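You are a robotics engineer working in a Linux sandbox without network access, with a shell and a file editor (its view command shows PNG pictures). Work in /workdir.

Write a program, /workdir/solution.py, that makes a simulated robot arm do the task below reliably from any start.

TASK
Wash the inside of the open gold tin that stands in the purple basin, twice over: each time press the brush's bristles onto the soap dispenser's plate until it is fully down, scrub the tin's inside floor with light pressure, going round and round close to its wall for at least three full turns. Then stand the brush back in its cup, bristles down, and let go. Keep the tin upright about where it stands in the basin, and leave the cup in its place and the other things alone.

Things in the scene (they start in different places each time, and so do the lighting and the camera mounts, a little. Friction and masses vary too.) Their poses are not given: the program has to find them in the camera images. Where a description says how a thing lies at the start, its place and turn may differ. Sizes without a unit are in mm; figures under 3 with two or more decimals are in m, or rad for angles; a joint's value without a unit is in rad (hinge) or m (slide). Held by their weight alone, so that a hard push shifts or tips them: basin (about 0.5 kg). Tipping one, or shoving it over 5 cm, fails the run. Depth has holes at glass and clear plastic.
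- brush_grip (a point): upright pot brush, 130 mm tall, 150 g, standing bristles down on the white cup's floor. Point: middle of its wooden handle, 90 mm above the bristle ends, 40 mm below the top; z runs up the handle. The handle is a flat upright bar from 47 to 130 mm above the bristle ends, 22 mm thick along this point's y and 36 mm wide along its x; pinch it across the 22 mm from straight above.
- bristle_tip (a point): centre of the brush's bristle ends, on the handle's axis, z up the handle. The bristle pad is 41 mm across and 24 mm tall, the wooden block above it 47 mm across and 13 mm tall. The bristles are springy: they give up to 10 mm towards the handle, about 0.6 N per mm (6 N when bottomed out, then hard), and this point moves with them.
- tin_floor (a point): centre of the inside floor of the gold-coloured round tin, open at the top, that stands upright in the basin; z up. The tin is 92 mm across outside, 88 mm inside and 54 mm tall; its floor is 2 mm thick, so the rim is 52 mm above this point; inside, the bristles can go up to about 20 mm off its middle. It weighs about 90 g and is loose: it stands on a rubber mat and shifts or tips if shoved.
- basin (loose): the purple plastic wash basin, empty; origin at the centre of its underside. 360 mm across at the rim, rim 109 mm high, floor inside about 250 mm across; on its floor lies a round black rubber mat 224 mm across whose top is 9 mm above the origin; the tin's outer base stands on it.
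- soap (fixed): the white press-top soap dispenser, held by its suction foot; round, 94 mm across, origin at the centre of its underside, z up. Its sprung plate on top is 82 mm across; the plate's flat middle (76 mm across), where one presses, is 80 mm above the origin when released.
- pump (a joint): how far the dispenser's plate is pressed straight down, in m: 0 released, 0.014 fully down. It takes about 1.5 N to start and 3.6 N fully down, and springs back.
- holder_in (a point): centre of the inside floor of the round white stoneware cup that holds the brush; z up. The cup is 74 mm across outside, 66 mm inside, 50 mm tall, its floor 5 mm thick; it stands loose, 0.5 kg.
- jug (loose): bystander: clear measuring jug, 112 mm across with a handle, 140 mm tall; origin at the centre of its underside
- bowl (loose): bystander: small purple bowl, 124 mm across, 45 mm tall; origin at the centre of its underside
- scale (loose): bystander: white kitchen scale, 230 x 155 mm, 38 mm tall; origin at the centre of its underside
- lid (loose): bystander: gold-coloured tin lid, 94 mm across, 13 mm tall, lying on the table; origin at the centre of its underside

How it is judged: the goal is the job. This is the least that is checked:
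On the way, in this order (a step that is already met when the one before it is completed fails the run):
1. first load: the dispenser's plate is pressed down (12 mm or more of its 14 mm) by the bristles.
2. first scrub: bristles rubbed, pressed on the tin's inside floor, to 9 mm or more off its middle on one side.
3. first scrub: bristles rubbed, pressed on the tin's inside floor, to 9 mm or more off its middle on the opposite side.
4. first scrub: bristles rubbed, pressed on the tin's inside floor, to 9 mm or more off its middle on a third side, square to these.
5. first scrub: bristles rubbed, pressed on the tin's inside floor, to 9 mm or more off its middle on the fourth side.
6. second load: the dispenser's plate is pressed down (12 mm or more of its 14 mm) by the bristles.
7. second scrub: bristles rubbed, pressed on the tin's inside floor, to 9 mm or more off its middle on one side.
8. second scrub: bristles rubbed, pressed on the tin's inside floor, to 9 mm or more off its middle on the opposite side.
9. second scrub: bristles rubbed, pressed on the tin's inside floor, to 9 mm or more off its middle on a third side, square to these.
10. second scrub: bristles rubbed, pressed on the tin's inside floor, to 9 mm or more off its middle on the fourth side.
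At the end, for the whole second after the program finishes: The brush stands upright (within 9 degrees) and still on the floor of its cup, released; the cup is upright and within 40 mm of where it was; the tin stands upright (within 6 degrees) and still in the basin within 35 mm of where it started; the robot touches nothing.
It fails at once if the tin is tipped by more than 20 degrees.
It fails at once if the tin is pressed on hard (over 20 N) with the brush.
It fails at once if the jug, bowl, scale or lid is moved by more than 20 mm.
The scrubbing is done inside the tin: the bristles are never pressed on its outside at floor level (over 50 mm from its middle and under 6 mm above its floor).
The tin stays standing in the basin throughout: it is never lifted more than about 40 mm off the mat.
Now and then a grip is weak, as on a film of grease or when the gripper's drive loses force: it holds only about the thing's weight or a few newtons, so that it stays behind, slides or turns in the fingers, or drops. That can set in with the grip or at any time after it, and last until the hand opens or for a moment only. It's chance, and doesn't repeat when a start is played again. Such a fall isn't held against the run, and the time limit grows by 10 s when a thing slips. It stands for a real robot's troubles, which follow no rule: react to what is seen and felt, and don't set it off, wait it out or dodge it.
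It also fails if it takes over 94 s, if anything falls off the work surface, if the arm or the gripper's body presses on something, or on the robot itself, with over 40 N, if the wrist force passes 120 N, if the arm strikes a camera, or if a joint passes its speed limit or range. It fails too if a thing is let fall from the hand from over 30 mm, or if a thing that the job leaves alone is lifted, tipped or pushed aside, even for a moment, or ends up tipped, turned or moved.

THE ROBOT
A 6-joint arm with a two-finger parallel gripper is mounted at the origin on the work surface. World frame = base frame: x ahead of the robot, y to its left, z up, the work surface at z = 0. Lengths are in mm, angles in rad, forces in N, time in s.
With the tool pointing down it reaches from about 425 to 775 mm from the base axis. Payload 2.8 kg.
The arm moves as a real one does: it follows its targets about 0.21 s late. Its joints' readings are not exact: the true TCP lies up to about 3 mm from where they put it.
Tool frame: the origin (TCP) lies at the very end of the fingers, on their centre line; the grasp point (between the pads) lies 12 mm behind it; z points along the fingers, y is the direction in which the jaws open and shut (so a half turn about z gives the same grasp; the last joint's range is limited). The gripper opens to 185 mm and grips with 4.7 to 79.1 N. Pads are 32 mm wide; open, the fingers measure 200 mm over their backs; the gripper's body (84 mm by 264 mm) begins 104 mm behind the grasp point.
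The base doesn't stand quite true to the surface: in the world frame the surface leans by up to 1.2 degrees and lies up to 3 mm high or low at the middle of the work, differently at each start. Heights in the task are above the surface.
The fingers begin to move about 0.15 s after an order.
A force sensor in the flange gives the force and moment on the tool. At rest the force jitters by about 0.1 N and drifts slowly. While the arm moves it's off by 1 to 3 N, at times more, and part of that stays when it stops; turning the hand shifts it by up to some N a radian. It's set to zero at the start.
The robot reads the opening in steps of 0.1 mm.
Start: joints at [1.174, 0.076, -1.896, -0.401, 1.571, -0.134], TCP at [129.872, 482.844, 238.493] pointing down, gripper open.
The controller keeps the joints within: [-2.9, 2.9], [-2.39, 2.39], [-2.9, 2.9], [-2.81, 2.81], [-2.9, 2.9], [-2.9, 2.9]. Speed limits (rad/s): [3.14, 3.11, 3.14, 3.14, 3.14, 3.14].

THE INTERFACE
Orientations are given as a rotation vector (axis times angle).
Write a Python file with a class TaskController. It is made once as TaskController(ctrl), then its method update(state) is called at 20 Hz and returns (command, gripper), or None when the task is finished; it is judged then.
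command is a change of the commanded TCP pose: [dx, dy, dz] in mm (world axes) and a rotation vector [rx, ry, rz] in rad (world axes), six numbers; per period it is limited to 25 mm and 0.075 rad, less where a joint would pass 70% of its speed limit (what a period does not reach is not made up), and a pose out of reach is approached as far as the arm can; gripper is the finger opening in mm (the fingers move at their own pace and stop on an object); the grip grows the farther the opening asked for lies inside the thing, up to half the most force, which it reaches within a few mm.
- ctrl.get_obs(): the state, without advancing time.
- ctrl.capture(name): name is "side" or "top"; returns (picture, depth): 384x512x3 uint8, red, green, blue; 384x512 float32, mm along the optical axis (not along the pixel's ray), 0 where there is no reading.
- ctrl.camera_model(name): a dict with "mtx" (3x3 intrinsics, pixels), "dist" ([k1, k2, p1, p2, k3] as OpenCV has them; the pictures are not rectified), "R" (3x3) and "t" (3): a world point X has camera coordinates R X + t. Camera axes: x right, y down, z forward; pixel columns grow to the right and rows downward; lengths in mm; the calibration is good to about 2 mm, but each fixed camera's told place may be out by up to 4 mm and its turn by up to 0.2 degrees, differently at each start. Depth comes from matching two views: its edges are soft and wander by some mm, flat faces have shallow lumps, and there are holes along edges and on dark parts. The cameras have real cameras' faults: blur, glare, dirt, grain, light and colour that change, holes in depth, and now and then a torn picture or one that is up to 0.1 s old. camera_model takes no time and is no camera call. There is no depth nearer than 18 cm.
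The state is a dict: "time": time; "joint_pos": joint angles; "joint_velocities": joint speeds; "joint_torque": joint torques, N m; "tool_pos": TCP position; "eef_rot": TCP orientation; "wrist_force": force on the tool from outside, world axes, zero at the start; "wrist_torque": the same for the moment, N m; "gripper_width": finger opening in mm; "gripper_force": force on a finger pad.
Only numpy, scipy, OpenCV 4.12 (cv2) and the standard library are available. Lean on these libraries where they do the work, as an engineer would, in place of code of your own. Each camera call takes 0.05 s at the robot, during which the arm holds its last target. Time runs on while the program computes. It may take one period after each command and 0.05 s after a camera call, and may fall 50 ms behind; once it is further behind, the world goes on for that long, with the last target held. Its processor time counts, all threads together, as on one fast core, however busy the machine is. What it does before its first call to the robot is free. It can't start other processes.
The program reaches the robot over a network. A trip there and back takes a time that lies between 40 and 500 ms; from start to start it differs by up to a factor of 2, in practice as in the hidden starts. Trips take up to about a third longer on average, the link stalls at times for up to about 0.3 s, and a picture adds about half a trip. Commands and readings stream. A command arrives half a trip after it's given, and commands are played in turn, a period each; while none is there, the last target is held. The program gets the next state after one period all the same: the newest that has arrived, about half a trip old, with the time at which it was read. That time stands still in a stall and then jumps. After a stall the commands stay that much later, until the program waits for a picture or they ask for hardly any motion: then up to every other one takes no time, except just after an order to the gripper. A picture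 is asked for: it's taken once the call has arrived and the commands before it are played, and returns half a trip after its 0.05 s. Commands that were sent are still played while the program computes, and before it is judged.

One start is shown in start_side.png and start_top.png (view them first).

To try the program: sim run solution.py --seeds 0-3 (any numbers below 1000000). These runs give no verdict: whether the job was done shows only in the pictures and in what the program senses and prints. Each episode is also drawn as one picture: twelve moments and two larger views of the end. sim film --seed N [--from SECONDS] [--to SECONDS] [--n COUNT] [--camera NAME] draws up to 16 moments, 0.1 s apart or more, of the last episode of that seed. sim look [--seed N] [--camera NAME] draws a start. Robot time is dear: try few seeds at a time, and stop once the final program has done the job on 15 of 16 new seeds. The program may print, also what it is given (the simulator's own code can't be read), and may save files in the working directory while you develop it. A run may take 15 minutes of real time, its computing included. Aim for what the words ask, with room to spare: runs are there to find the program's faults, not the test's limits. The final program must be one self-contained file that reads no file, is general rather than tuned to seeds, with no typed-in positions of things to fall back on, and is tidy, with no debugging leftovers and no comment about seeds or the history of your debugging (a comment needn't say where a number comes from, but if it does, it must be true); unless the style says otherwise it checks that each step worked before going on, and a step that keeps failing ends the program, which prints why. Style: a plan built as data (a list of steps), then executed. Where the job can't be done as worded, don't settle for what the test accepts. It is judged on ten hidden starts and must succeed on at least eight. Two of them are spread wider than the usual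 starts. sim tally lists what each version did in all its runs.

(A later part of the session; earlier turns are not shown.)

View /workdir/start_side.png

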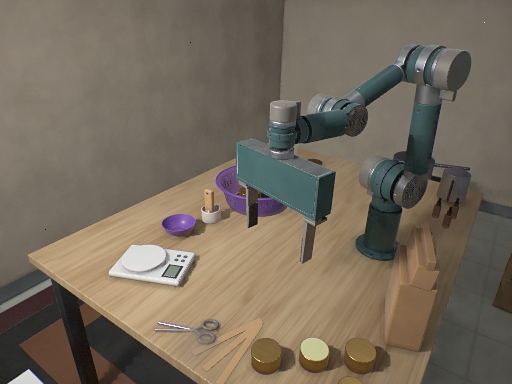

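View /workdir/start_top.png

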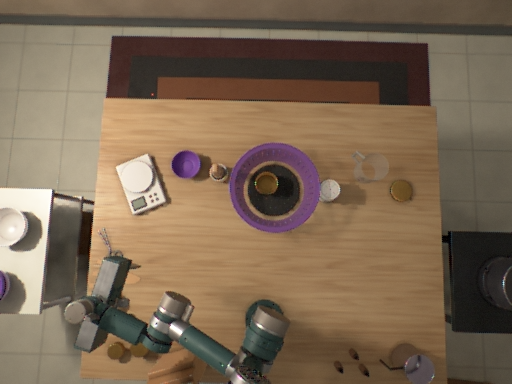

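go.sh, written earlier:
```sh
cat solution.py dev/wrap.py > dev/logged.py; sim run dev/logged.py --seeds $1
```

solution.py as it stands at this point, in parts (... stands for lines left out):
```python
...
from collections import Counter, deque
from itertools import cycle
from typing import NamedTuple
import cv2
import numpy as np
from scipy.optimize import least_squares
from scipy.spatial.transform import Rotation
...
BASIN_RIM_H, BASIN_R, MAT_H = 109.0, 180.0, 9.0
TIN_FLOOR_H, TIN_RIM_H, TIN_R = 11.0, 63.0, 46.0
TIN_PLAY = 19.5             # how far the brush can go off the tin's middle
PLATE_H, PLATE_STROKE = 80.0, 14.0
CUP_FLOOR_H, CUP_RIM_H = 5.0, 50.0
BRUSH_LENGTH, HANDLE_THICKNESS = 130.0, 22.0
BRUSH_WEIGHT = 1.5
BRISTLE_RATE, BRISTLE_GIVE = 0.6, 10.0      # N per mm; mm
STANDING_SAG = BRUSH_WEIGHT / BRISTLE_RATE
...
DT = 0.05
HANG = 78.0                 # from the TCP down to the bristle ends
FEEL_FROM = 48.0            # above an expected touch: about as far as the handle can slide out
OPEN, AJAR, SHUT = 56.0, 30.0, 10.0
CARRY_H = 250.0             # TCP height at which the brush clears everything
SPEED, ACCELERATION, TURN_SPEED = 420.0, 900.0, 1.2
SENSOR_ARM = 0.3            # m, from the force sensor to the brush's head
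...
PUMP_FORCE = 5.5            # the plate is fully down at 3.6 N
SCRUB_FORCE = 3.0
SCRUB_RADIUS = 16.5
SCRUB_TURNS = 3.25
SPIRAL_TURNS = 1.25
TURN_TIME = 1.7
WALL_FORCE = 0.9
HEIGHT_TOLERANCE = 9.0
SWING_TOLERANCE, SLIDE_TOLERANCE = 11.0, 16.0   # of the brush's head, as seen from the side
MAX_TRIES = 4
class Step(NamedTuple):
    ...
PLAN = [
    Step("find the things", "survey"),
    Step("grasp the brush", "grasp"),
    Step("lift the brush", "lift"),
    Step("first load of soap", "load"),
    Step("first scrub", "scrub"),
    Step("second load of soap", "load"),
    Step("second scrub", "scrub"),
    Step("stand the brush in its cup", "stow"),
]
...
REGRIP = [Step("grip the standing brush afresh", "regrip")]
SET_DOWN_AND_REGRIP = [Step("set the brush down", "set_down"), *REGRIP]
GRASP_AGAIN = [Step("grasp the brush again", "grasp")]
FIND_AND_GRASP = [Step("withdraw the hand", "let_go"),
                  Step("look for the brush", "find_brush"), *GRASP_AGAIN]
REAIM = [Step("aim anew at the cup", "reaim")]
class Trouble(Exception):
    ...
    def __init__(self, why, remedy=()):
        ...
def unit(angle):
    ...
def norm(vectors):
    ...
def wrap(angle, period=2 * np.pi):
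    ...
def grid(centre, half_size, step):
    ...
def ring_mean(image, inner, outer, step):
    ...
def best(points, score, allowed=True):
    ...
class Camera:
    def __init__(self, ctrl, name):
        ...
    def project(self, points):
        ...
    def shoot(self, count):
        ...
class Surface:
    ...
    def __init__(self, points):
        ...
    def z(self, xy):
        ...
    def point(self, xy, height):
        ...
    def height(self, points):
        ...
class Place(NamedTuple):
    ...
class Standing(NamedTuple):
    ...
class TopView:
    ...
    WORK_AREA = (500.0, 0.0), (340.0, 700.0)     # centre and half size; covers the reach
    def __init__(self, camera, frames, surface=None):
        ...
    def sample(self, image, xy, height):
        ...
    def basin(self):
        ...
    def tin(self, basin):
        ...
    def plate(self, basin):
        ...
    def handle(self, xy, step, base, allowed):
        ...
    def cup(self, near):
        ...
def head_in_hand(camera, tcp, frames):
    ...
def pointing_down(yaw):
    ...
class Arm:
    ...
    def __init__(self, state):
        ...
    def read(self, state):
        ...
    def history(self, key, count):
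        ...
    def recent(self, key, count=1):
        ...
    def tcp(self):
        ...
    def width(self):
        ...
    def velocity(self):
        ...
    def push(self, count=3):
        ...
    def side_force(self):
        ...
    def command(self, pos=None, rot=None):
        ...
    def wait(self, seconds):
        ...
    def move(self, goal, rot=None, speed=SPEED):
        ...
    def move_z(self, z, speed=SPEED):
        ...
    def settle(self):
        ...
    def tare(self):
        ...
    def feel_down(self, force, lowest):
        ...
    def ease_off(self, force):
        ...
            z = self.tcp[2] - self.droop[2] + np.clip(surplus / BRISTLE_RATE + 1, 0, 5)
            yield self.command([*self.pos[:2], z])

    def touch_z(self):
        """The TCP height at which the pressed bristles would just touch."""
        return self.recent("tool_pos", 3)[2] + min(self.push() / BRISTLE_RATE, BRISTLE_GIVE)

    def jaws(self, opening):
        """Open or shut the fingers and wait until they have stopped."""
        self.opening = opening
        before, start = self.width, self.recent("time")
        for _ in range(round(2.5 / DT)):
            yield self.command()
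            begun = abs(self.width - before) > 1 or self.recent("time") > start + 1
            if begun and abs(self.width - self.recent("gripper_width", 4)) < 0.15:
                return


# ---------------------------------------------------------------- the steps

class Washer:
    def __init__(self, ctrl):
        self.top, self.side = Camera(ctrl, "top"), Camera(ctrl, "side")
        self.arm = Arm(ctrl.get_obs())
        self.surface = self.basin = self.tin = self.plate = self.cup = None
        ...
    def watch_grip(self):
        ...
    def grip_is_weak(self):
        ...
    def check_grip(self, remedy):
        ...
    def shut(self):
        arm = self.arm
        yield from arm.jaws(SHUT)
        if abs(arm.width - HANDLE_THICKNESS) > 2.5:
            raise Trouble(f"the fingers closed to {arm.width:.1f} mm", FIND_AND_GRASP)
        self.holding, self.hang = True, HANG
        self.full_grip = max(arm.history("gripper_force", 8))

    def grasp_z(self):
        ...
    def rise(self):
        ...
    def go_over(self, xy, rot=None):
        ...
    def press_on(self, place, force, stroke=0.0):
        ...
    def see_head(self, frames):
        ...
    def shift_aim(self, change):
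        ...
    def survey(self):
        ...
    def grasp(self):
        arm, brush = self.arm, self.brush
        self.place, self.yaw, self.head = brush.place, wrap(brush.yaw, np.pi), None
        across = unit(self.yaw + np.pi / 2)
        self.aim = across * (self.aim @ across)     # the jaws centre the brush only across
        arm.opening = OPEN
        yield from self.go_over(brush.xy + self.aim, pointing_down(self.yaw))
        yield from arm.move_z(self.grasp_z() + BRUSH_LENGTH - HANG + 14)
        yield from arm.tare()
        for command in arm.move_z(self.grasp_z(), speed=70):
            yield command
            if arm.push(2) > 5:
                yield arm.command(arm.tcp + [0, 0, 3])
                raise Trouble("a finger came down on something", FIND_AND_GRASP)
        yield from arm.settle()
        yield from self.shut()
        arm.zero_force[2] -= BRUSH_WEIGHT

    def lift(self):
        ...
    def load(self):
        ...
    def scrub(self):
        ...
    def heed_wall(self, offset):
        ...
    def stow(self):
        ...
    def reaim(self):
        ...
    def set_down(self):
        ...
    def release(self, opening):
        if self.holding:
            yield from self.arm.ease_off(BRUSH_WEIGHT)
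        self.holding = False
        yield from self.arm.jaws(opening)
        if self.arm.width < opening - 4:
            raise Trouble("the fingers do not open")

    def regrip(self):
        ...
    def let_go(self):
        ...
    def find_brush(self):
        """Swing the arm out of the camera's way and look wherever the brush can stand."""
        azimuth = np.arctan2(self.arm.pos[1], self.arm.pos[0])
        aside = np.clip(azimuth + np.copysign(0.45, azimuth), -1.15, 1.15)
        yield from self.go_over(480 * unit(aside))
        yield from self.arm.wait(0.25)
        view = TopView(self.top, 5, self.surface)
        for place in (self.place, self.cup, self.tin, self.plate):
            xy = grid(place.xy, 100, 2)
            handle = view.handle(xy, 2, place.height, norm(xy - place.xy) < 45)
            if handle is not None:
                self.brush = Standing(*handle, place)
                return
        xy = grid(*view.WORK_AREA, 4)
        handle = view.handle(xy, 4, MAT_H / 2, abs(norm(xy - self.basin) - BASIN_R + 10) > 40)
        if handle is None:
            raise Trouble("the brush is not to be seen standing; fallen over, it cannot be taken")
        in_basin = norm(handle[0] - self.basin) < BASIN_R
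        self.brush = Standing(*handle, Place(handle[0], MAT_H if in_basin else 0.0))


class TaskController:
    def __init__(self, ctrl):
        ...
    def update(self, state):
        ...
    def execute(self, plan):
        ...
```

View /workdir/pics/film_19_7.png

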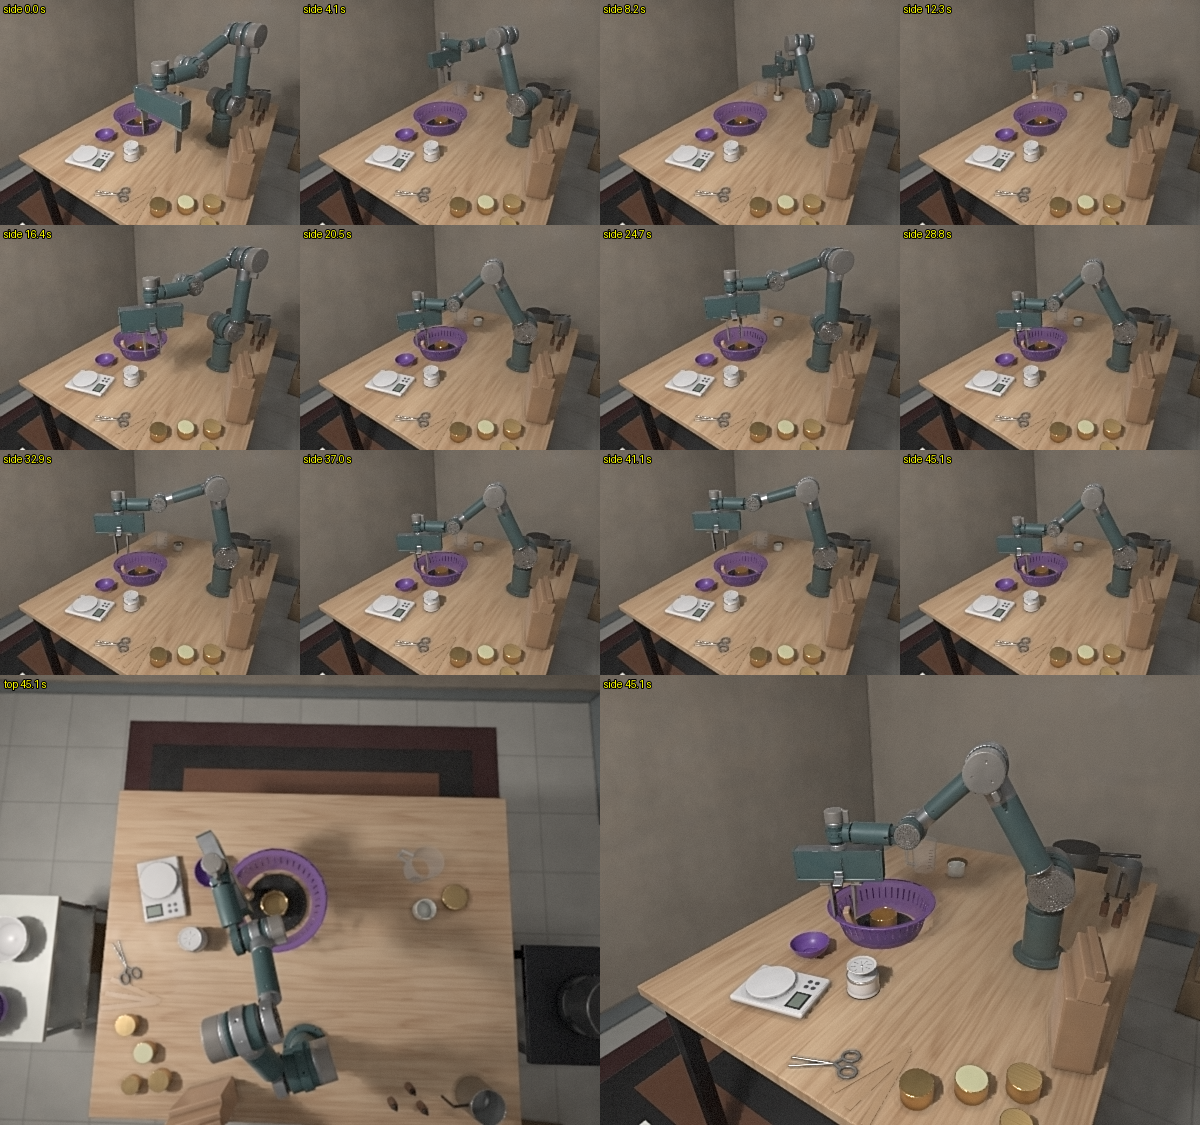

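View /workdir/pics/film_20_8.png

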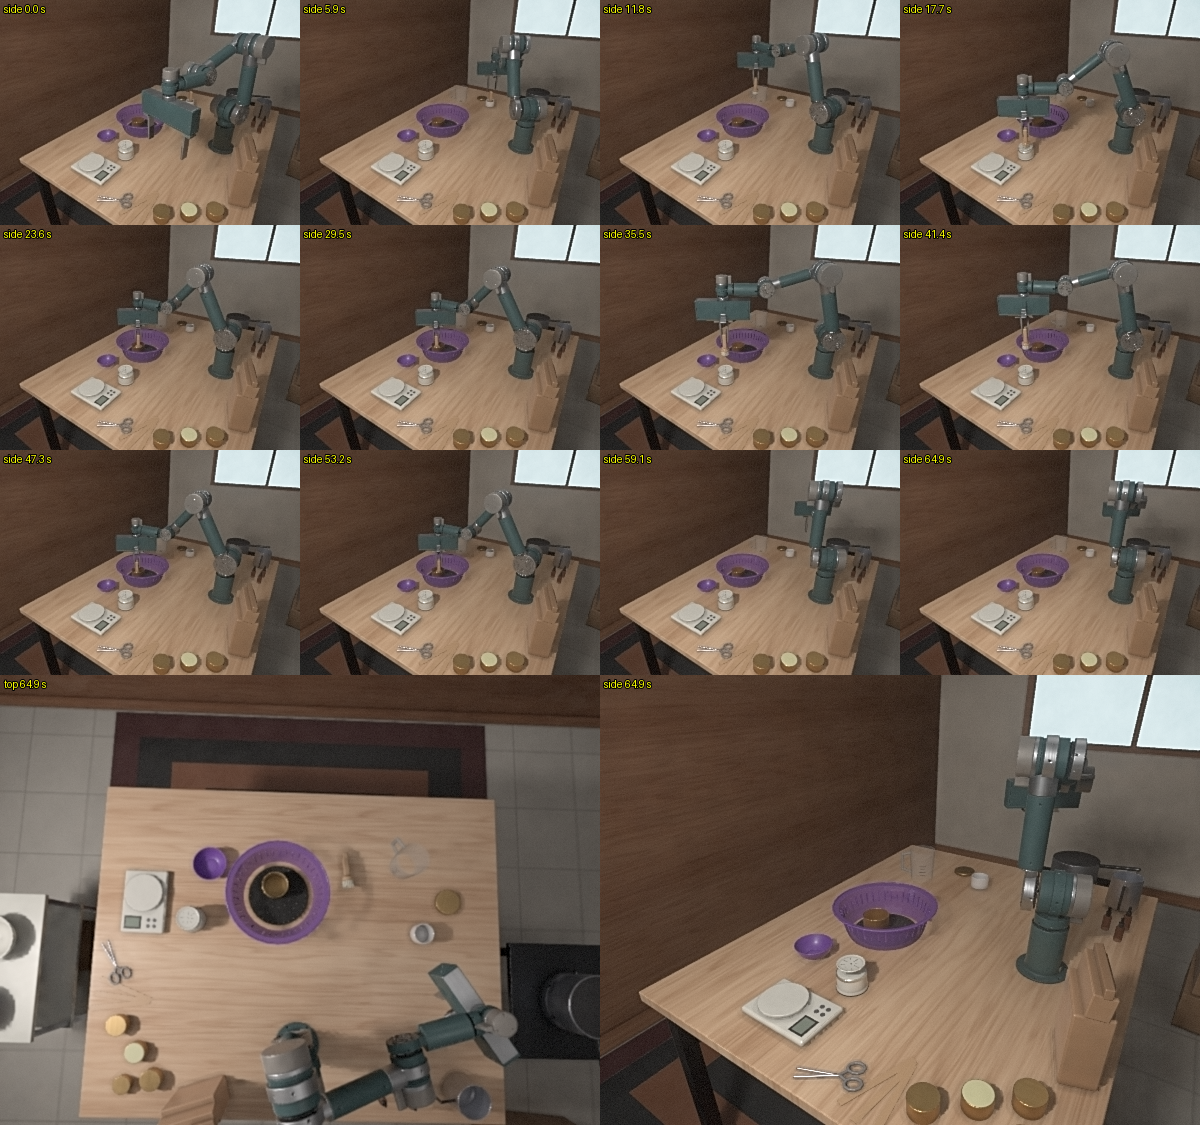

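```bash
cd /workdir; cat > dev/t4.py <<'E'
import sys,pickle; sys.path.insert(0,'.')
from solution import *
np.set_printoptions(precision=1,suppress=True,linewidth=170)
class C:
    def __init__(s,d,f): s.d=d; s.f=f; s.i=0
    def camera_model(s,n): return s.d[n+'_m']
    def capture(s,n): s.i+=1; return s.f[(s.i-1)%len(s.f)]
d=pickle.load(open('data/r17825.pkl','rb')); T=[c[2] for c in d['caps'] if c[1]=='top']
v0=TopView(Camera(C(d,T[:8]),'top'),8); b=v0.basin(); v=TopView(Camera(C(d,T[8:13]),'top'),5,v0.surface)
xy=grid(*v.WORK_AREA,4); h=v.handle(xy,4,4.5,abs(norm(xy-b)-170)>40); print(b,h,norm(h[0]-b))
for l in d['log']:
    if 19.3<l[1]['time']<20.6: print(l[1]['time'],l[1]['tool_pos'],l[1]['wrist_force'],l[1]['wrist_torque'])
g=grid(h[0],110,1/3)
cv2.imwrite('data/h.png',np.hstack([v.sample(v.colour,g,135).astype(np.uint8)[...,::-1],cv2.applyColorMap(np.clip(np.nan_to_num(v.sample(v.height,g,135))*255/150,0,255).astype(np.uint8),cv2.COLORMAP_TURBO)]))
E
python3 dev/t4.py
```

View /workdir/data/h.png

```text
[515. 110.] (array([551.5, 249.7]), np.float64(2.445916884076685)) 144.40316634854108
19.3167 [552.2 250.2 156.4] [-1.4 -3.   0.4] [-0.1  0.  -0. ]
19.3667 [552.2 250.2 154.8] [-1.5 -2.4  0.6] [-0.1  0.  -0. ]
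19.4167 [552.2 250.2 152.4] [-1.8 -3.   0.4] [-0.1  0.  -0. ]
19.4667 [552.  250.1 149.4] [-1.6 -2.9  0.4] [-0.1  0.  -0. ]
19.5167 [551.8 250.1 146.1] [-2.1 -2.3 -0.2] [-0.1  0.  -0. ]
19.5667 [551.7 250.1 142.6] [-1.6 -2.4  0.2] [-0.1  0.  -0. ]
19.6167 [551.7 250.  139.2] [-1.7 -2.6  0.2] [-0.1  0.  -0. ]
19.6583 [551.7 250.  136.3] [-1.9 -2.8  0.1] [-0.1  0.  -0. ]
19.7083 [551.7 250.  132.9] [-1.2 -3.   0.2] [-0.1  0.  -0. ]
19.7667 [551.7 250.1 129. ] [-1.6 -3.  -0. ] [-0.1  0.  -0. ]
19.8167 [551.7 250.  125.6] [-1.6 -2.6  0.3] [-0.1  0.  -0. ]
19.8583 [551.7 250.1 122.7] [-1.  -2.3 -0. ] [-0.1  0.  -0. ]
19.9167 [551.8 250.1 118.7] [-1.7 -2.2  0.2] [-0.1  0.  -0. ]
19.9667 [551.8 250.1 115.3] [-2.  -2.6  0.3] [-0.1  0.  -0. ]
20.0083 [551.8 250.1 112.4] [-1.8 -2.9  0.5] [-0.1  0.  -0. ]
20.0667 [552.2 250.7 109.1] [-5.6 -2.  16.3] [0.6 0.9 0.1]
20.1083 [553.4 252.2 108. ] [-7.   2.3 19.4] [1.7 1.  0.2]
20.1667 [555.  253.9 106.6] [-6.7  6.3 26.4] [3.  1.  0.3]
20.2167 [556.1 255.1 105.6] [-5.8 11.  30.3] [4.1 0.6 0.3]
20.2667 [556.  255.3 105.5] [-4.3  9.  29. ] [3.7 0.3 0.3]
20.3167 [554.9 254.6 106.1] [-3.9  3.6 22.1] [2.1 0.1 0.1]
20.3667 [554.  253.3 107.3] [-3.3 -1.  16.4] [ 0.8  0.2 -0. ]
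20.4083 [553.4 252.3 108.1] [-2.9 -3.1 12.9] [ 0.1  0.1 -0. ]
20.4583 [552.8 251.5 108.7] [-1.4 -5.  10.4] [-0.3 -0.2 -0.1]
20.5167 [552.5 250.9 109.1] [ 0.3 -5.9  9.2] [-0.6 -0.5 -0.2]
20.5667 [552.4 250.8 109.3] [-0.2 -5.9  8.8] [-0.6 -0.5 -0.1]
```

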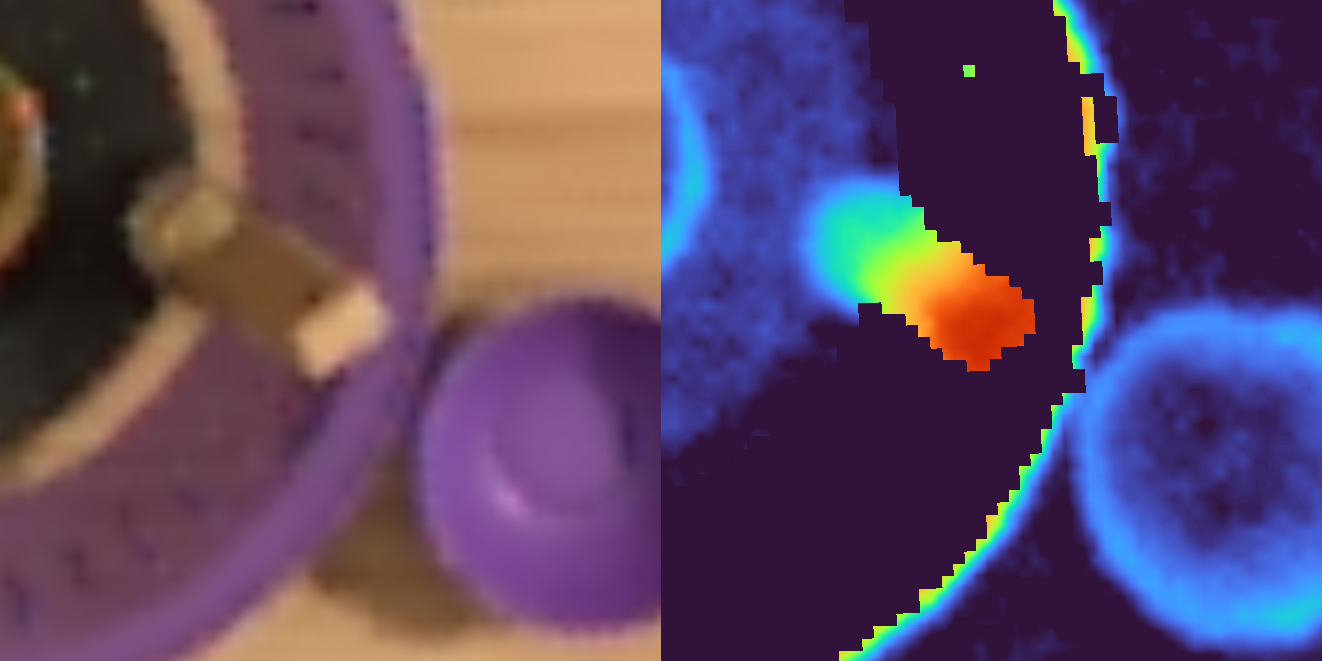

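```bash
cd /workdir; python3 - <<'E'
s=open('solution.py').read()
def rep(a,b):
    global s
    assert s.count(a)==1,a
    s=s.replace(a,b)
a=s.index("    def jaws(self"); b=s.index("# ---------------------------------------------------------------- the steps")
s=s[:a]+'''    def open_jaws(self, opening):
        self.opening = opening
        for _ in range(round(2.5 / DT)):
            yield self.command()
            if abs(self.width - opening) < 2:
                return
        raise Trouble("the fingers do not open")

    def shut_jaws(self):
        """Shut the fingers and wait until they have stopped."""
        before, self.opening = self.opening, SHUT
        for _ in range(round(2.5 / DT)):
            yield self.command()
            if self.width < before - 3 and np.ptp(self.history("gripper_width", 4)) < 0.25:
                return


'''+s[b:]
rep("arm.jaws(SHUT)","arm.shut_jaws()")
rep('''        yield from self.arm.jaws(opening)
        if self.arm.width < opening - 4:
            raise Trouble("the fingers do not open")
''','''        yield from self.arm.open_jaws(opening)
''')
rep("for command in arm.move_z(self.grasp_z(), speed=70):","for command in arm.move_z(self.grasp_z(), speed=55):")
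rep('''        handle = view.handle(xy, 4, MAT_H / 2, abs(norm(xy - self.basin) - BASIN_R + 10) > 40)
        if handle is None:
            raise Trouble("the brush is not to be seen standing; fallen over, it cannot be taken")
        in_basin = norm(handle[0] - self.basin) < BASIN_R
        self.brush = Standing(*handle, Place(handle[0], MAT_H if in_basin else 0.0))
''','''        handle = view.handle(xy, 4, MAT_H / 2, abs(norm(xy - self.basin) - BASIN_R) > 20)
        if handle is None:
            raise Trouble("the brush is not to be seen standing; fallen over, it cannot be taken")
        outside = norm(handle[0] - self.basin) - BASIN_R
        if -65 < outside < 35:
            raise Trouble("the brush is against the basin's wall, with no room for the fingers")
        self.brush = Standing(*handle, Place(handle[0], MAT_H if outside < 0 else 0.0))
''')
open('solution.py','w').write(s)
w=open('dev/wrap.py').read()
w=w.replace("            _pk.dump(","""            ev=[(l[0],round(l[1]['time'],2),round(l[1]['gripper_force'])) for a,l in zip(s.d['log'],s.d['log'][1:]) if l[1]['gripper_width']<22.1 and a[1]['gripper_width']<22.1 and l[1]['gripper_force']<37]
            print('low grip samples',len(ev),ev[:8])
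            _pk.dump(""")
open('dev/wrap.py','w').write(w)
E
sh dev/go.sh 20-27
```

```text
seed 20: ran (66.79 s, 0.2 s of it while the program computed)
  peaks (forces smoothed over 0.04 s; joint_speed as a share of its limit): {'wrist_N': 5.16, 'joint_speed': 0.32}
  printed:
    /workdir/data/r2837.pkl
    plate down with 5.9 N, -1.4 mm off the expected height
    scrubbed 3.3 turns, floor -0.2 mm off the expected height, middle 0.0 mm off where it was seen
    plate down with 5.7 N, -1.7 mm off the expected height
    scrubbed 3.3 turns, floor -0.4 mm off the expected height, middle 0.0 mm off where it was seen
    brush upright in its cup, 1 mm off the middle
    Done.
    tin moved [-0.   0.1] cup moved [0. 0.]
    low grip samples 0 []
seed 21: ran (66.43 s, 0.26 s of it while the program computed)
  peaks (forces smoothed over 0.04 s; joint_speed as a share of its limit): {'wrist_N': 7.2, 'joint_speed': 0.39}
  printed:
    /workdir/data/r11955.pkl
    plate down with 5.4 N, -1.4 mm off the expected height
    scrubbed 3.3 turns, floor -1.2 mm off the expected height, middle 5.1 mm off where it was seen
    plate down with 7.1 N, -1.3 mm off the expected height
    scrubbed 3.3 turns, floor +0.6 mm off the expected height, middle 5.1 mm off where it was seen
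    brush upright in its cup, 1 mm off the middle
    Done.
    tin moved [ 0.9 -0.4] cup moved [0. 0.]
    low grip samples 0 []
seed 22: ran (65.46 s, 0.09 s of it while the program computed)
  peaks (forces smoothed over 0.04 s; joint_speed as a share of its limit): {'wrist_N': 4.86, 'joint_speed': 0.35}
  printed:
    /workdir/data/r33289.pkl
    plate down with 5.8 N, +1.3 mm off the expected height
    scrubbed 3.3 turns, floor +0.8 mm off the expected height, middle 0.0 mm off where it was seen
    plate down with 6.0 N, +0.6 mm off the expected height
    scrubbed 3.3 turns, floor -0.1 mm off the expected height, middle 0.0 mm off where it was seen
    brush upright in its cup, 1 mm off the middle
    Done.
    tin moved [-0.   0.4] cup moved [0. 1.]
    low grip samples 0 []
seed 23: ran (66.93 s, 0.11 s of it while the program computed)
  peaks (forces smoothed over 0.04 s; joint_speed as a share of its limit): {'wrist_N': 6.42, 'joint_speed': 0.35}
  printed:
    /workdir/data/r6142.pkl
    plate down with 6.0 N, -1.2 mm off the expected height
    scrubbed 3.3 turns, floor -1.6 mm off the expected height, middle 0.0 mm off where it was seen
    plate down with 6.0 N, +1.3 mm off the expected height
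    scrubbed 3.3 turns, floor +0.3 mm off the expected height, middle 0.0 mm off where it was seen
    brush upright in its cup, 1 mm off the middle
    Done.
    tin moved [0.2 0.1] cup moved [0. 0.]
    low grip samples 0 []
seed 24: ran (66.98 s, 0.08 s of it while the program computed)
  peaks (forces smoothed over 0.04 s; joint_speed as a share of its limit): {'wrist_N': 7.93, 'joint_speed': 0.43}
  printed:
    /workdir/data/r26761.pkl
    plate down with 7.3 N, -2.6 mm off the expected height
    scrubbed 3.3 turns, floor -0.9 mm off the expected height, middle 0.9 mm off where it was seen
    plate down with 5.7 N, -0.2 mm off the expected height
    scrubbed 3.3 turns, floor +0.8 mm off the expected height, middle 0.9 mm off where it was seen
    brush upright in its cup, 5 mm off the middle
    Done.
    tin moved [-0.4 -0.2] cup moved [-1.  0.]
    low grip samples 0 []
seed 25: ran (66.61 s, 0.13 s of it while the program computed)
  peaks (forces smoothed over 0.04 s; joint_speed as a share of its limit): {'wrist_N': 5.27, 'joint_speed': 0.34}
  printed:
    /workdir/data/r26061.pkl
    plate down with 5.9 N, -1.0 mm off the expected height
    scrubbed 3.3 turns, floor +0.2 mm off the expected height, middle 0.0 mm off where it was seen
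    plate down with 5.9 N, -0.7 mm off the expected height
    scrubbed 3.3 turns, floor -0.9 mm off the expected height, middle 0.0 mm off where it was seen
    brush upright in its cup, 1 mm off the middle
    Done.
    tin moved [-0.2  0.2] cup moved [-1.  1.]
    low grip samples 0 []
seed 26: ran (64.3 s, 0.15 s of it while the program computed)
  peaks (forces smoothed over 0.04 s; joint_speed as a share of its limit): {'wrist_N': 7.31, 'joint_speed': 0.39}
  printed:
    /workdir/data/r13666.pkl
    plate down with 6.2 N, +0.3 mm off the expected height
    scrubbed 3.3 turns, floor -0.1 mm off the expected height, middle 1.2 mm off where it was seen
    plate down with 5.5 N, +0.7 mm off the expected height
    scrubbed 3.3 turns, floor +0.1 mm off the expected height, middle 1.2 mm off where it was seen
    brush upright in its cup, 1 mm off the middle
    Done.
    tin moved [-0.7 -0.2] cup moved [0. 0.]
    low grip samples 0 []
seed 27: ran (65.75 s, 0.16 s of it while the program computed)
  peaks (forces smoothed over 0.04 s; joint_speed as a share of its limit): {'wrist_N': 6.52, 'joint_speed': 0.4}
  printed:
    /workdir/data/r15006.pkl
    plate down with 6.8 N, -2.9 mm off the expected height
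    scrubbed 3.3 turns, floor -1.2 mm off the expected height, middle 0.0 mm off where it was seen
    plate down with 5.7 N, -0.3 mm off the expected height
    scrubbed 3.3 turns, floor +0.6 mm off the expected height, middle 0.0 mm off where it was seen
    brush upright in its cup, 4 mm off the middle
    Done.
    tin moved [-0.4 -0.3] cup moved [0. 0.]
    low grip samples 0 []
seed 20 drawn, picture: /workdir/pics/film_28_20.png
seed 21 drawn, picture: /workdir/pics/film_28_21.png
seed 22 drawn, picture: /workdir/pics/film_28_22.png
seed 23 drawn, picture: /workdir/pics/film_28_23.png
seed 24 drawn, picture: /workdir/pics/film_28_24.png
seed 25 drawn, picture: /workdir/pics/film_28_25.png
seed 26 drawn, picture: /workdir/pics/film_28_26.png
seed 27 drawn, picture: /workdir/pics/film_28_27.png
8 run
```

```bash
cd /workdir; sed -n '1,90p;270,720p' solution.py
```

```bash
cd /workdir; rm pics/look_*; for s in $(seq 100 123); do sim look --seed $s --camera top >/dev/null; done; python3 - <<'E'
import cv2,numpy as np,glob
ims=[];out=[]
for f in sorted(glob.glob('pics/look_*.png')):
    im=cv2.imread(f); c=cv2.blur(im.astype(np.float32),(2,2)); r=(c[...,0]-c[...,1])/c.sum(-1)
    m=(r>0.04).astype(np.uint8); n,l,st,_=cv2.connectedComponentsWithStats(m[90:290,120:420]); k=1+st[1:,4].argmax()
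    out.append((st[k,4],round(float(np.percentile(r[90:290,120:420][l==k],20)),3))); ims.append(im[100:280,80:450])
print(out); cv2.imwrite('data/h.png',np.vstack([np.hstack(ims[i:i+4]) for i in range(0,24,4)]))
E
```

View /workdir/data/h.png

```text
"""Wash the gold tin with the pot brush, twice, and stand the brush back in its cup.

The job is the list PLAN, run step by step. The top camera finds the things; heights
and the tin's exact middle are then found by touch. A step that fails raises a Trouble,
which names the steps that put things right before it is tried again.
Lengths are in mm, angles in rad, forces in N, times in s.
"""
from collections import Counter, deque
from itertools import cycle
from typing import NamedTuple

import cv2
import numpy as np
from scipy.optimize import least_squares
from scipy.spatial.transform import Rotation

# The things. Heights are above the work surface.
BASIN_RIM_H, BASIN_R, MAT_H = 109.0, 180.0, 9.0
TIN_FLOOR_H, TIN_RIM_H, TIN_R = 11.0, 63.0, 46.0
TIN_PLAY = 19.5             # how far the brush can go off the tin's middle
PLATE_H, PLATE_STROKE = 80.0, 14.0
CUP_FLOOR_H, CUP_RIM_H = 5.0, 50.0
BRUSH_LENGTH, HANDLE_THICKNESS = 130.0, 22.0
BRUSH_WEIGHT = 1.5
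BRISTLE_RATE, BRISTLE_GIVE = 0.6, 10.0      # N per mm; mm
STANDING_SAG = BRUSH_WEIGHT / BRISTLE_RATE

# The hand.
DT = 0.05
HANG = 78.0                 # from the TCP down to the bristle ends
FEEL_FROM = 48.0            # above an expected touch: about as far as the handle can slide out
OPEN, AJAR, SHUT = 56.0, 30.0, 10.0
CARRY_H = 250.0             # TCP height at which the brush clears everything
SPEED, ACCELERATION, TURN_SPEED = 420.0, 900.0, 1.2
SENSOR_ARM = 0.3            # m, from the force sensor to the brush's head

# The work.
PUMP_FORCE = 5.5            # the plate is fully down at 3.6 N
SCRUB_FORCE = 3.0
SCRUB_RADIUS = 16.5
SCRUB_TURNS = 3.25
SPIRAL_TURNS = 1.25
TURN_TIME = 1.7
WALL_FORCE = 0.9
HEIGHT_TOLERANCE = 9.0
SWING_TOLERANCE, SLIDE_TOLERANCE = 11.0, 16.0   # of the brush's head, as seen from the side
MAX_TRIES = 4


class Step(NamedTuple):
    name: str
    action: str             # a method of Washer


PLAN = [
    Step("find the things", "survey"),
    Step("grasp the brush", "grasp"),
    Step("lift the brush", "lift"),
    Step("first load of soap", "load"),
    Step("first scrub", "scrub"),
    Step("second load of soap", "load"),
    Step("second scrub", "scrub"),
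    Step("stand the brush in its cup", "stow"),
]

# Remedies: what is done before a failed step is tried again.
REGRIP = [Step("grip the standing brush afresh", "regrip")]
SET_DOWN_AND_REGRIP = [Step("set the brush down", "set_down"), *REGRIP]
GRASP_AGAIN = [Step("grasp the brush again", "grasp")]
FIND_AND_GRASP = [Step("withdraw the hand", "let_go"),
                  Step("look for the brush", "find_brush"), *GRASP_AGAIN]
REAIM = [Step("aim anew at the cup", "reaim")]


class Trouble(Exception):
    """A step did not work; `remedy` lists the steps to do before trying it again."""

    def __init__(self, why, remedy=()):
        super().__init__(why)
        self.remedy = list(remedy)


# ---------------------------------------------------------------- seeing

def unit(angle):
    return np.stack([np.cos(angle), np.sin(angle)], -1)


def norm(vectors):
    return np.linalg.norm(vectors, axis=-1)
        if len(points) < 30:
            return None
    ray = (tcp - camera.eye)[:2]
    return np.r_[middle + 15 * ray / norm(ray), end]    # the axis lies behind the seen face


# ---------------------------------------------------------------- moving and feeling

def pointing_down(yaw):
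    return Rotation.from_euler("xz", [np.pi, yaw])


class Arm:
    """Keeps the commanded pose. Its motions are generators of one command a period."""

    def __init__(self, state):
        self.pos = np.array(state["tool_pos"], float)
        self.rot = Rotation.from_rotvec(state["eef_rot"])
        self.opening = state["gripper_width"]
        self.states = deque([state], maxlen=20)
        self.zero_force, self.zero_moment = np.zeros(3), np.zeros(3)
        self.droop = np.zeros(3)        # measured less commanded position, at rest

    def read(self, state):
        if state["time"] > self.states[-1]["time"]:
            self.states.append(state)

    def history(self, key, count):
        return [state[key] for state in list(self.states)[-count:]]

    def recent(self, key, count=1):
        return np.mean(self.history(key, count), 0)

    @property
    def tcp(self):
        return self.recent("tool_pos")

    @property
    def width(self):
        return self.recent("gripper_width")

    @property
    def velocity(self):
        before, now = self.states[-2], self.states[-1]
        return (now["tool_pos"] - before["tool_pos"]) / (now["time"] - before["time"])

    def push(self, count=3):
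        """The upward force on the tool since the last tare."""
        return (self.recent("wrist_force", count) - self.zero_force)[2]

    def side_force(self):
        """The level force on the brush's head, from the moment, which is far less noisy."""
        moment = self.recent("wrist_torque") - self.zero_moment
        return np.array([-moment[1], moment[0]]) / SENSOR_ARM

    def command(self, pos=None, rot=None):
        pos = self.pos if pos is None else np.array(pos, float)
        rot = self.rot if rot is None else rot
        change = np.r_[pos - self.pos, (rot * self.rot.inv()).as_rotvec()]
        self.pos, self.rot = pos, rot
        return change, self.opening

    def wait(self, seconds):
        for _ in range(round(seconds / DT)):
            yield self.command()

    def move(self, goal, rot=None, speed=SPEED):
        """Move smoothly to a pose, on an arc about the base."""
        start, start_rot = self.pos, self.rot
        ends = np.array([[norm(p[:2]), np.arctan2(p[1], p[0]), p[2]] for p in (start, goal)])
        span = ends[1] - ends[0]
        length = norm(span * [1, ends[:, 0].max(), 1])
        turn = np.zeros(3) if rot is None else (rot * start_rot.inv()).as_rotvec()
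        cruise = max(length / speed, norm(turn) / TURN_SPEED, np.sqrt(length / ACCELERATION), DT)
        ramp = max(length / cruise / ACCELERATION, 0.2)
        pace = np.convolve(*(np.ones(int(np.ceil(time / DT))) for time in (cruise, ramp)))
        for share in np.cumsum(pace) / pace.sum():
            radius, azimuth, z = ends[0] + share * span
            yield self.command([*(radius * unit(azimuth)), z],
                               Rotation.from_rotvec(share * turn) * start_rot)

    def move_z(self, z, speed=SPEED):
        yield from self.move(np.r_[self.pos[:2], z], speed=speed)

    def settle(self):
        """Wait until the arm has arrived."""
        yield from self.wait(0.3)
        for _ in range(round(1.5 / DT)):
            if norm(self.tcp - self.pos) < 3 and norm(self.velocity) < 8:
                return
            yield self.command()
        miss, self.pos = norm(self.tcp - self.pos), self.tcp
        if miss > 5:
            raise Trouble(f"the arm stopped {miss:.0f} mm short of its goal")

    def tare(self):
        yield from self.settle()
        yield from self.wait(0.25)
        self.zero_force = self.recent("wrist_force", 5)
        self.zero_moment = self.recent("wrist_torque", 5)
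        self.droop = self.tcp - self.pos

    def feel_down(self, force, lowest):
        """Lower until the bristles carry `force`; False if the TCP gets to `lowest` first.

        The command leads the measured position by about what the bristles have still
        to give, so that neither the arm's lag nor a stalled link makes it overshoot.
        """
        for _ in range(round(10 / DT)):
            push = self.push(2)
            if self.push(3) > force - 0.5:
                return True
            if self.tcp[2] < lowest:
                break
            lead = (force - push) / BRISTLE_RATE + 0.3
            if push < 1:
                lead = max(lead, 8.5)
            z = max(self.tcp[2] - self.droop[2] - lead, self.pos[2] - 30 * DT)
            yield self.command([*self.pos[:2], z])
        return False

    def ease_off(self, force):
        """Rise until the bristles carry no more than about `force`."""
        for period in range(round(2.5 / DT)):
            surplus = self.push() - force
            if surplus < 0.5 and period * DT > 0.3:
                return
            z = self.tcp[2] - self.droop[2] + np.clip(surplus / BRISTLE_RATE + 1, 0, 5)
            yield self.command([*self.pos[:2], z])

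    def touch_z(self):
        """The TCP height at which the pressed bristles would just touch."""
        return self.recent("tool_pos", 3)[2] + min(self.push() / BRISTLE_RATE, BRISTLE_GIVE)

    def open_jaws(self, opening):
        self.opening = opening
        for _ in range(round(2.5 / DT)):
            yield self.command()
            if abs(self.width - opening) < 2:
                return
        raise Trouble("the fingers do not open")

    def shut_jaws(self):
        """Shut the fingers and wait until they have stopped."""
        before, self.opening = self.opening, SHUT
        for _ in range(round(2.5 / DT)):
            yield self.command()
            if self.width < before - 3 and np.ptp(self.history("gripper_width", 4)) < 0.25:
                return


# ---------------------------------------------------------------- the steps

class Washer:
    def __init__(self, ctrl):
        self.top, self.side = Camera(ctrl, "top"), Camera(ctrl, "side")
        self.arm = Arm(ctrl.get_obs())
        self.surface = self.basin = self.tin = self.plate = self.cup = None
        self.brush = None               # how it was last seen standing
        self.place = None               # where it is in use
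        self.holding = False
        self.yaw = 0.0
        self.aim = np.zeros(2)          # TCP less a seen place, with the brush right over it
        self.hang = HANG                # as it is now, after any slide
        self.head = None                # the last result of see_head
        self.full_grip = 0.0
        self.shortfall = 0.0            # how far above the cup's floor the brush was stopped
        self.nudges = cycle((7, -14, 7))

    def watch_grip(self):
        if self.holding and self.arm.width < HANDLE_THICKNESS - 5:
            self.holding = False
            raise Trouble("the brush has left the fingers", FIND_AND_GRASP)

    def grip_is_weak(self):
        return max(self.arm.history("gripper_force", 4)) < 0.93 * self.full_grip

    def check_grip(self, remedy):
        if self.holding and self.grip_is_weak():
            raise Trouble("the grip has lost force", remedy)

    def shut(self):
        arm = self.arm
        yield from arm.shut_jaws()
        if abs(arm.width - HANDLE_THICKNESS) > 2.5:
            raise Trouble(f"the fingers closed to {arm.width:.1f} mm", FIND_AND_GRASP)
        self.holding, self.hang = True, HANG
        self.full_grip = max(arm.history("gripper_force", 8))

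    def grasp_z(self):
        """The commanded height at which the brush standing in its place is gripped."""
        base = self.surface.z(self.place.xy) + self.place.height
        return base + HANG - STANDING_SAG - self.arm.droop[2]

    def rise(self):
        z = self.surface.z(self.arm.pos[:2]) + CARRY_H
        if self.arm.pos[2] < z - 20:
            yield from self.arm.move_z(z)

    def go_over(self, xy, rot=None):
        self.check_grip(SET_DOWN_AND_REGRIP)
        yield from self.rise()
        yield from self.arm.move(self.surface.point(xy, CARRY_H), rot)

    def press_on(self, place, force, stroke=0.0):
        """Press the bristles on a place; return how much higher than expected it was met."""
        arm = self.arm
        expected = self.surface.z(place.xy) + place.height + self.hang
        if place is not self.place:
            yield from self.go_over(place.xy + self.aim)
            self.place = place
        if arm.pos[2] > expected + FEEL_FROM:
            yield from arm.move_z(expected + FEEL_FROM)
            yield from arm.tare()
        lowest = expected - stroke - force / BRISTLE_RATE - HEIGHT_TOLERANCE
        if not (yield from arm.feel_down(force, lowest)):
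            raise Trouble("the brush gives way in the fingers", REGRIP)
        return arm.touch_z() + stroke - expected

    def see_head(self, frames):
        """The head's place in the hand, and how far it has swung and slid since the last look."""
        head = head_in_hand(self.side, self.arm.tcp, frames)
        if head is None:
            print("the brush's head is not seen from the side; going by touch")
            return self.head, 0.0, 0.0
        head[2] += self.hang
        shift = head - (head * [1, 1, 0] if self.head is None else self.head)
        return head, shift[:2] @ unit(self.yaw), -shift[2]      # pads allow no other swing

    def shift_aim(self, change):
        self.aim, self.head = self.aim + change, None
        yield from self.arm.move(self.arm.pos + [*change, 0])

    def survey(self):
        yield self.arm.command()
        view = TopView(self.top, 8)
        self.surface = view.surface
        self.basin = basin = view.basin()
        self.tin = Place(view.tin(basin), TIN_FLOOR_H)
        self.plate = Place(view.plate(basin), PLATE_H)
        xy = grid(*view.WORK_AREA, 4)
        handle = view.handle(xy, 4, CUP_FLOOR_H, norm(xy - basin) > BASIN_R + 10)
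        if handle is None:
            raise Trouble("the brush is not to be seen")
        middle, yaw = handle
        self.cup = Place(view.cup(middle), CUP_FLOOR_H)
        self.brush = Standing((middle + self.cup.xy) / 2, yaw, self.cup)

    def grasp(self):
        arm, brush = self.arm, self.brush
        self.place, self.yaw, self.head = brush.place, wrap(brush.yaw, np.pi), None
        across = unit(self.yaw + np.pi / 2)
        self.aim = across * (self.aim @ across)     # the jaws centre the brush only across
        arm.opening = OPEN
        yield from self.go_over(brush.xy + self.aim, pointing_down(self.yaw))
        yield from arm.move_z(self.grasp_z() + BRUSH_LENGTH - HANG + 14)
        yield from arm.tare()
        for command in arm.move_z(self.grasp_z(), speed=55):
            yield command
            if arm.push(2) > 5:
                yield arm.command(arm.tcp + [0, 0, 3])
                raise Trouble("a finger came down on something", FIND_AND_GRASP)
        yield from arm.settle()
        yield from self.shut()
        arm.zero_force[2] -= BRUSH_WEIGHT

    def lift(self):
        """Lift the brush and see that it sits in the hand as before."""
        self.check_grip(SET_DOWN_AND_REGRIP)
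        yield from self.rise()
        yield from self.arm.settle()
        for frames in (3, 6):           # a shift has to show again in a longer look
            head, swing, slide = self.see_head(frames)
            if abs(swing) < SWING_TOLERANCE and abs(slide) < SLIDE_TOLERANCE:
                self.head = head
                return
            yield self.arm.command()
        if abs(swing) >= SWING_TOLERANCE:
            yield from self.shift_aim(-swing * unit(self.yaw))
        if abs(slide) >= SLIDE_TOLERANCE:
            self.hang += slide
        raise Trouble(f"the brush has swung {swing:.0f} mm and slid {slide:.0f} mm in the fingers",
                      SET_DOWN_AND_REGRIP)

    def load(self):
        arm = self.arm
        excess = yield from self.press_on(self.plate, PUMP_FORCE, PLATE_STROKE)
        if abs(excess) > HEIGHT_TOLERANCE:
            raise Trouble(f"the plate was met {excess:+.0f} mm off its height", REGRIP)
        yield from arm.wait(0.4)
        held = arm.push(5)
        if held < PUMP_FORCE - 1:
            raise Trouble(f"the force on the plate fell to {held:.1f} N", REGRIP)
        self.check_grip(REGRIP)
        print(f"plate down with {held:.1f} N, {excess:+.1f} mm off the expected height")
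        yield from self.rise()

    def scrub(self):
        """Spiral out from the middle, then circle beside the wall, giving way where it is met."""
        arm = self.arm
        excess = yield from self.press_on(self.tin, SCRUB_FORCE)
        if abs(excess) > HEIGHT_TOLERANCE:
            raise Trouble(f"the tin's floor was met {excess:+.0f} mm off its height", REGRIP)
        self.hang += excess
        z = first_z = arm.touch_z() - SCRUB_FORCE / BRISTLE_RATE - arm.droop[2]
        centre = arm.pos[:2]
        turns, bearing = 0.0, 0.0
        for phase in np.arange(0, SPIRAL_TURNS + SCRUB_TURNS + 3, DT / TURN_TIME):
            radius = SCRUB_RADIUS * min(1.0, phase / SPIRAL_TURNS) ** 0.6
            centre = centre + np.clip(self.tin.xy + self.aim - centre, -0.6, 0.6)
            z += np.clip(arm.push(6) - SCRUB_FORCE, -2, 2) * DT
            yield arm.command([*(centre + radius * unit(-2 * np.pi * phase)), z])
            if abs(z - first_z) > 5 or self.grip_is_weak():
                break
            offset = (arm.tcp - arm.droop)[:2] - self.tin.xy - self.aim
            self.heed_wall(offset)
            last, bearing = bearing, np.arctan2(offset[1], offset[0])
            if phase > SPIRAL_TURNS and norm(offset) > 12 and arm.push(4) > 1:
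                turns += wrap(last - bearing) / (2 * np.pi)
            if turns >= SCRUB_TURNS:
                break
        yield from arm.move(np.r_[self.tin.xy + self.aim, z])
        yield from arm.wait(0.15)
        if turns < SCRUB_TURNS:
            raise Trouble(f"grip or pressure failed after {turns:.1f} turns", REGRIP)
        print(f"scrubbed {turns:.1f} turns, floor {excess:+.1f} mm off the expected height, "
              f"middle {norm(self.aim):.1f} mm off where it was seen")
        yield from self.lift()

    def heed_wall(self, offset):
        """Friction acts along the path; a force square to it is the wall, and corrects the aim."""
        velocity, force = self.arm.velocity[:2], self.arm.side_force()
        if norm(velocity) < 20 or norm(offset) < 5:
            return
        along = velocity / norm(velocity)
        square = force - along * (force @ along)
        if norm(square) > WALL_FORCE and square @ offset < 0:
            self.aim = self.aim + 0.3 * max(TIN_PLAY - norm(offset), 0) * square / norm(square)

    def stow(self):
        excess = yield from self.press_on(self.cup, BRUSH_WEIGHT + 0.7)
        if excess > 15:
            self.shortfall = excess
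            raise Trouble(f"the brush stopped {excess:.0f} mm above the cup's floor", REAIM)
        yield from self.let_go()
        yield from self.find_brush()
        off = norm(self.brush.xy - self.cup.xy)
        if off > 18:
            raise Trouble(f"the handle stands {off:.0f} mm off the cup's middle", GRASP_AGAIN)
        print(f"brush upright in its cup, {off:.0f} mm off the middle")

    def reaim(self):
        """The brush stopped short: it hangs lower, has swung aside, or was aimed at the rim."""
        yield from self.rise()
        yield from self.arm.settle()
        _, swing, slide = self.see_head(6)
        if slide > self.shortfall - 11:
            self.hang += self.shortfall
        elif abs(swing) > 6:
            yield from self.shift_aim(-swing * unit(self.yaw))
        else:
            yield from self.shift_aim(next(self.nudges) * unit(self.yaw + np.pi / 2))

    def set_down(self):
        yield from self.press_on(self.place, BRUSH_WEIGHT + 0.3)

    def release(self, opening):
        if self.holding:
            yield from self.arm.ease_off(BRUSH_WEIGHT)
        self.holding = False
        yield from self.arm.open_jaws(opening)

    def regrip(self):
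        """Let the brush stand up by itself between the fingers, and grip it at its middle."""
        yield from self.release(AJAR)
        yield from self.arm.move_z(self.grasp_z(), speed=70)
        yield from self.arm.settle()
        yield from self.shut()

    def let_go(self):
        yield from self.release(OPEN)
        yield from self.rise()

    def find_brush(self):
        """Swing the arm out of the camera's way and look wherever the brush can stand."""
        azimuth = np.arctan2(self.arm.pos[1], self.arm.pos[0])
        aside = np.clip(azimuth + np.copysign(0.45, azimuth), -1.15, 1.15)
        yield from self.go_over(480 * unit(aside))
        yield from self.arm.wait(0.25)
        view = TopView(self.top, 5, self.surface)
        for place in (self.place, self.cup, self.tin, self.plate):
            xy = grid(place.xy, 100, 2)
            handle = view.handle(xy, 2, place.height, norm(xy - place.xy) < 45)
            if handle is not None:
                self.brush = Standing(*handle, place)
                return
        xy = grid(*view.WORK_AREA, 4)
        handle = view.handle(xy, 4, MAT_H / 2, abs(norm(xy - self.basin) - BASIN_R) > 20)
        if handle is None:
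            raise Trouble("the brush is not to be seen standing; fallen over, it cannot be taken")
        outside = norm(handle[0] - self.basin) - BASIN_R
        if -65 < outside < 35:
            raise Trouble("the brush is against the basin's wall, with no room for the fingers")
        self.brush = Standing(*handle, Place(handle[0], MAT_H if outside < 0 else 0.0))


class TaskController:
    def __init__(self, ctrl):
        self.washer = Washer(ctrl)
        self.commands = self.execute(PLAN)

    def update(self, state):
        self.washer.arm.read(state)
        return next(self.commands, None)

    def execute(self, plan):
        todo, remedy, failures = deque(plan), deque(), Counter()
        while todo:
            steps = remedy or todo
            step = steps[0]
            try:
                for command in getattr(self.washer, step.action)():
                    yield command
                    self.washer.watch_grip()
                steps.popleft()
            except Trouble as trouble:
                failures[step] += 1
                print(f"{self.washer.arm.recent('time'):.1f} s, {step.name}: {trouble}")
                if failures[step] >= MAX_TRIES:
                    print(f"Giving up: '{step.name}' failed {MAX_TRIES} times.")
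                    return
                if trouble.remedy:
                    remedy = deque(s for s in trouble.remedy if s.action != todo[0].action)
        print("Done.")
```

```text
[(np.int32(3290), 0.072), (np.int32(3415), 0.086), (np.int32(3039), 0.066), (np.int32(3193), 0.072), (np.int32(3465), 0.087), (np.int32(3339), 0.07), (np.int32(3431), 0.083), (np.int32(3419), 0.075), (np.int32(3095), 0.075), (np.int32(3642), 0.095), (np.int32(3464), 0.09), (np.int32(3505), 0.076), (np.int32(3466), 0.076), (np.int32(3025), 0.055), (np.int32(3424), 0.089), (np.int32(3255), 0.071), (np.int32(3937), 0.081), (np.int32(2858), 0.068), (np.int32(3332), 0.094), (np.int32(2897), 0.08), (np.int32(2933), 0.058), (np.int32(3246), 0.093), (np.int32(3496), 0.086), (np.int32(3428), 0.085)]
<stdin>:4: RuntimeWarning: invalid value encountered in divide
```

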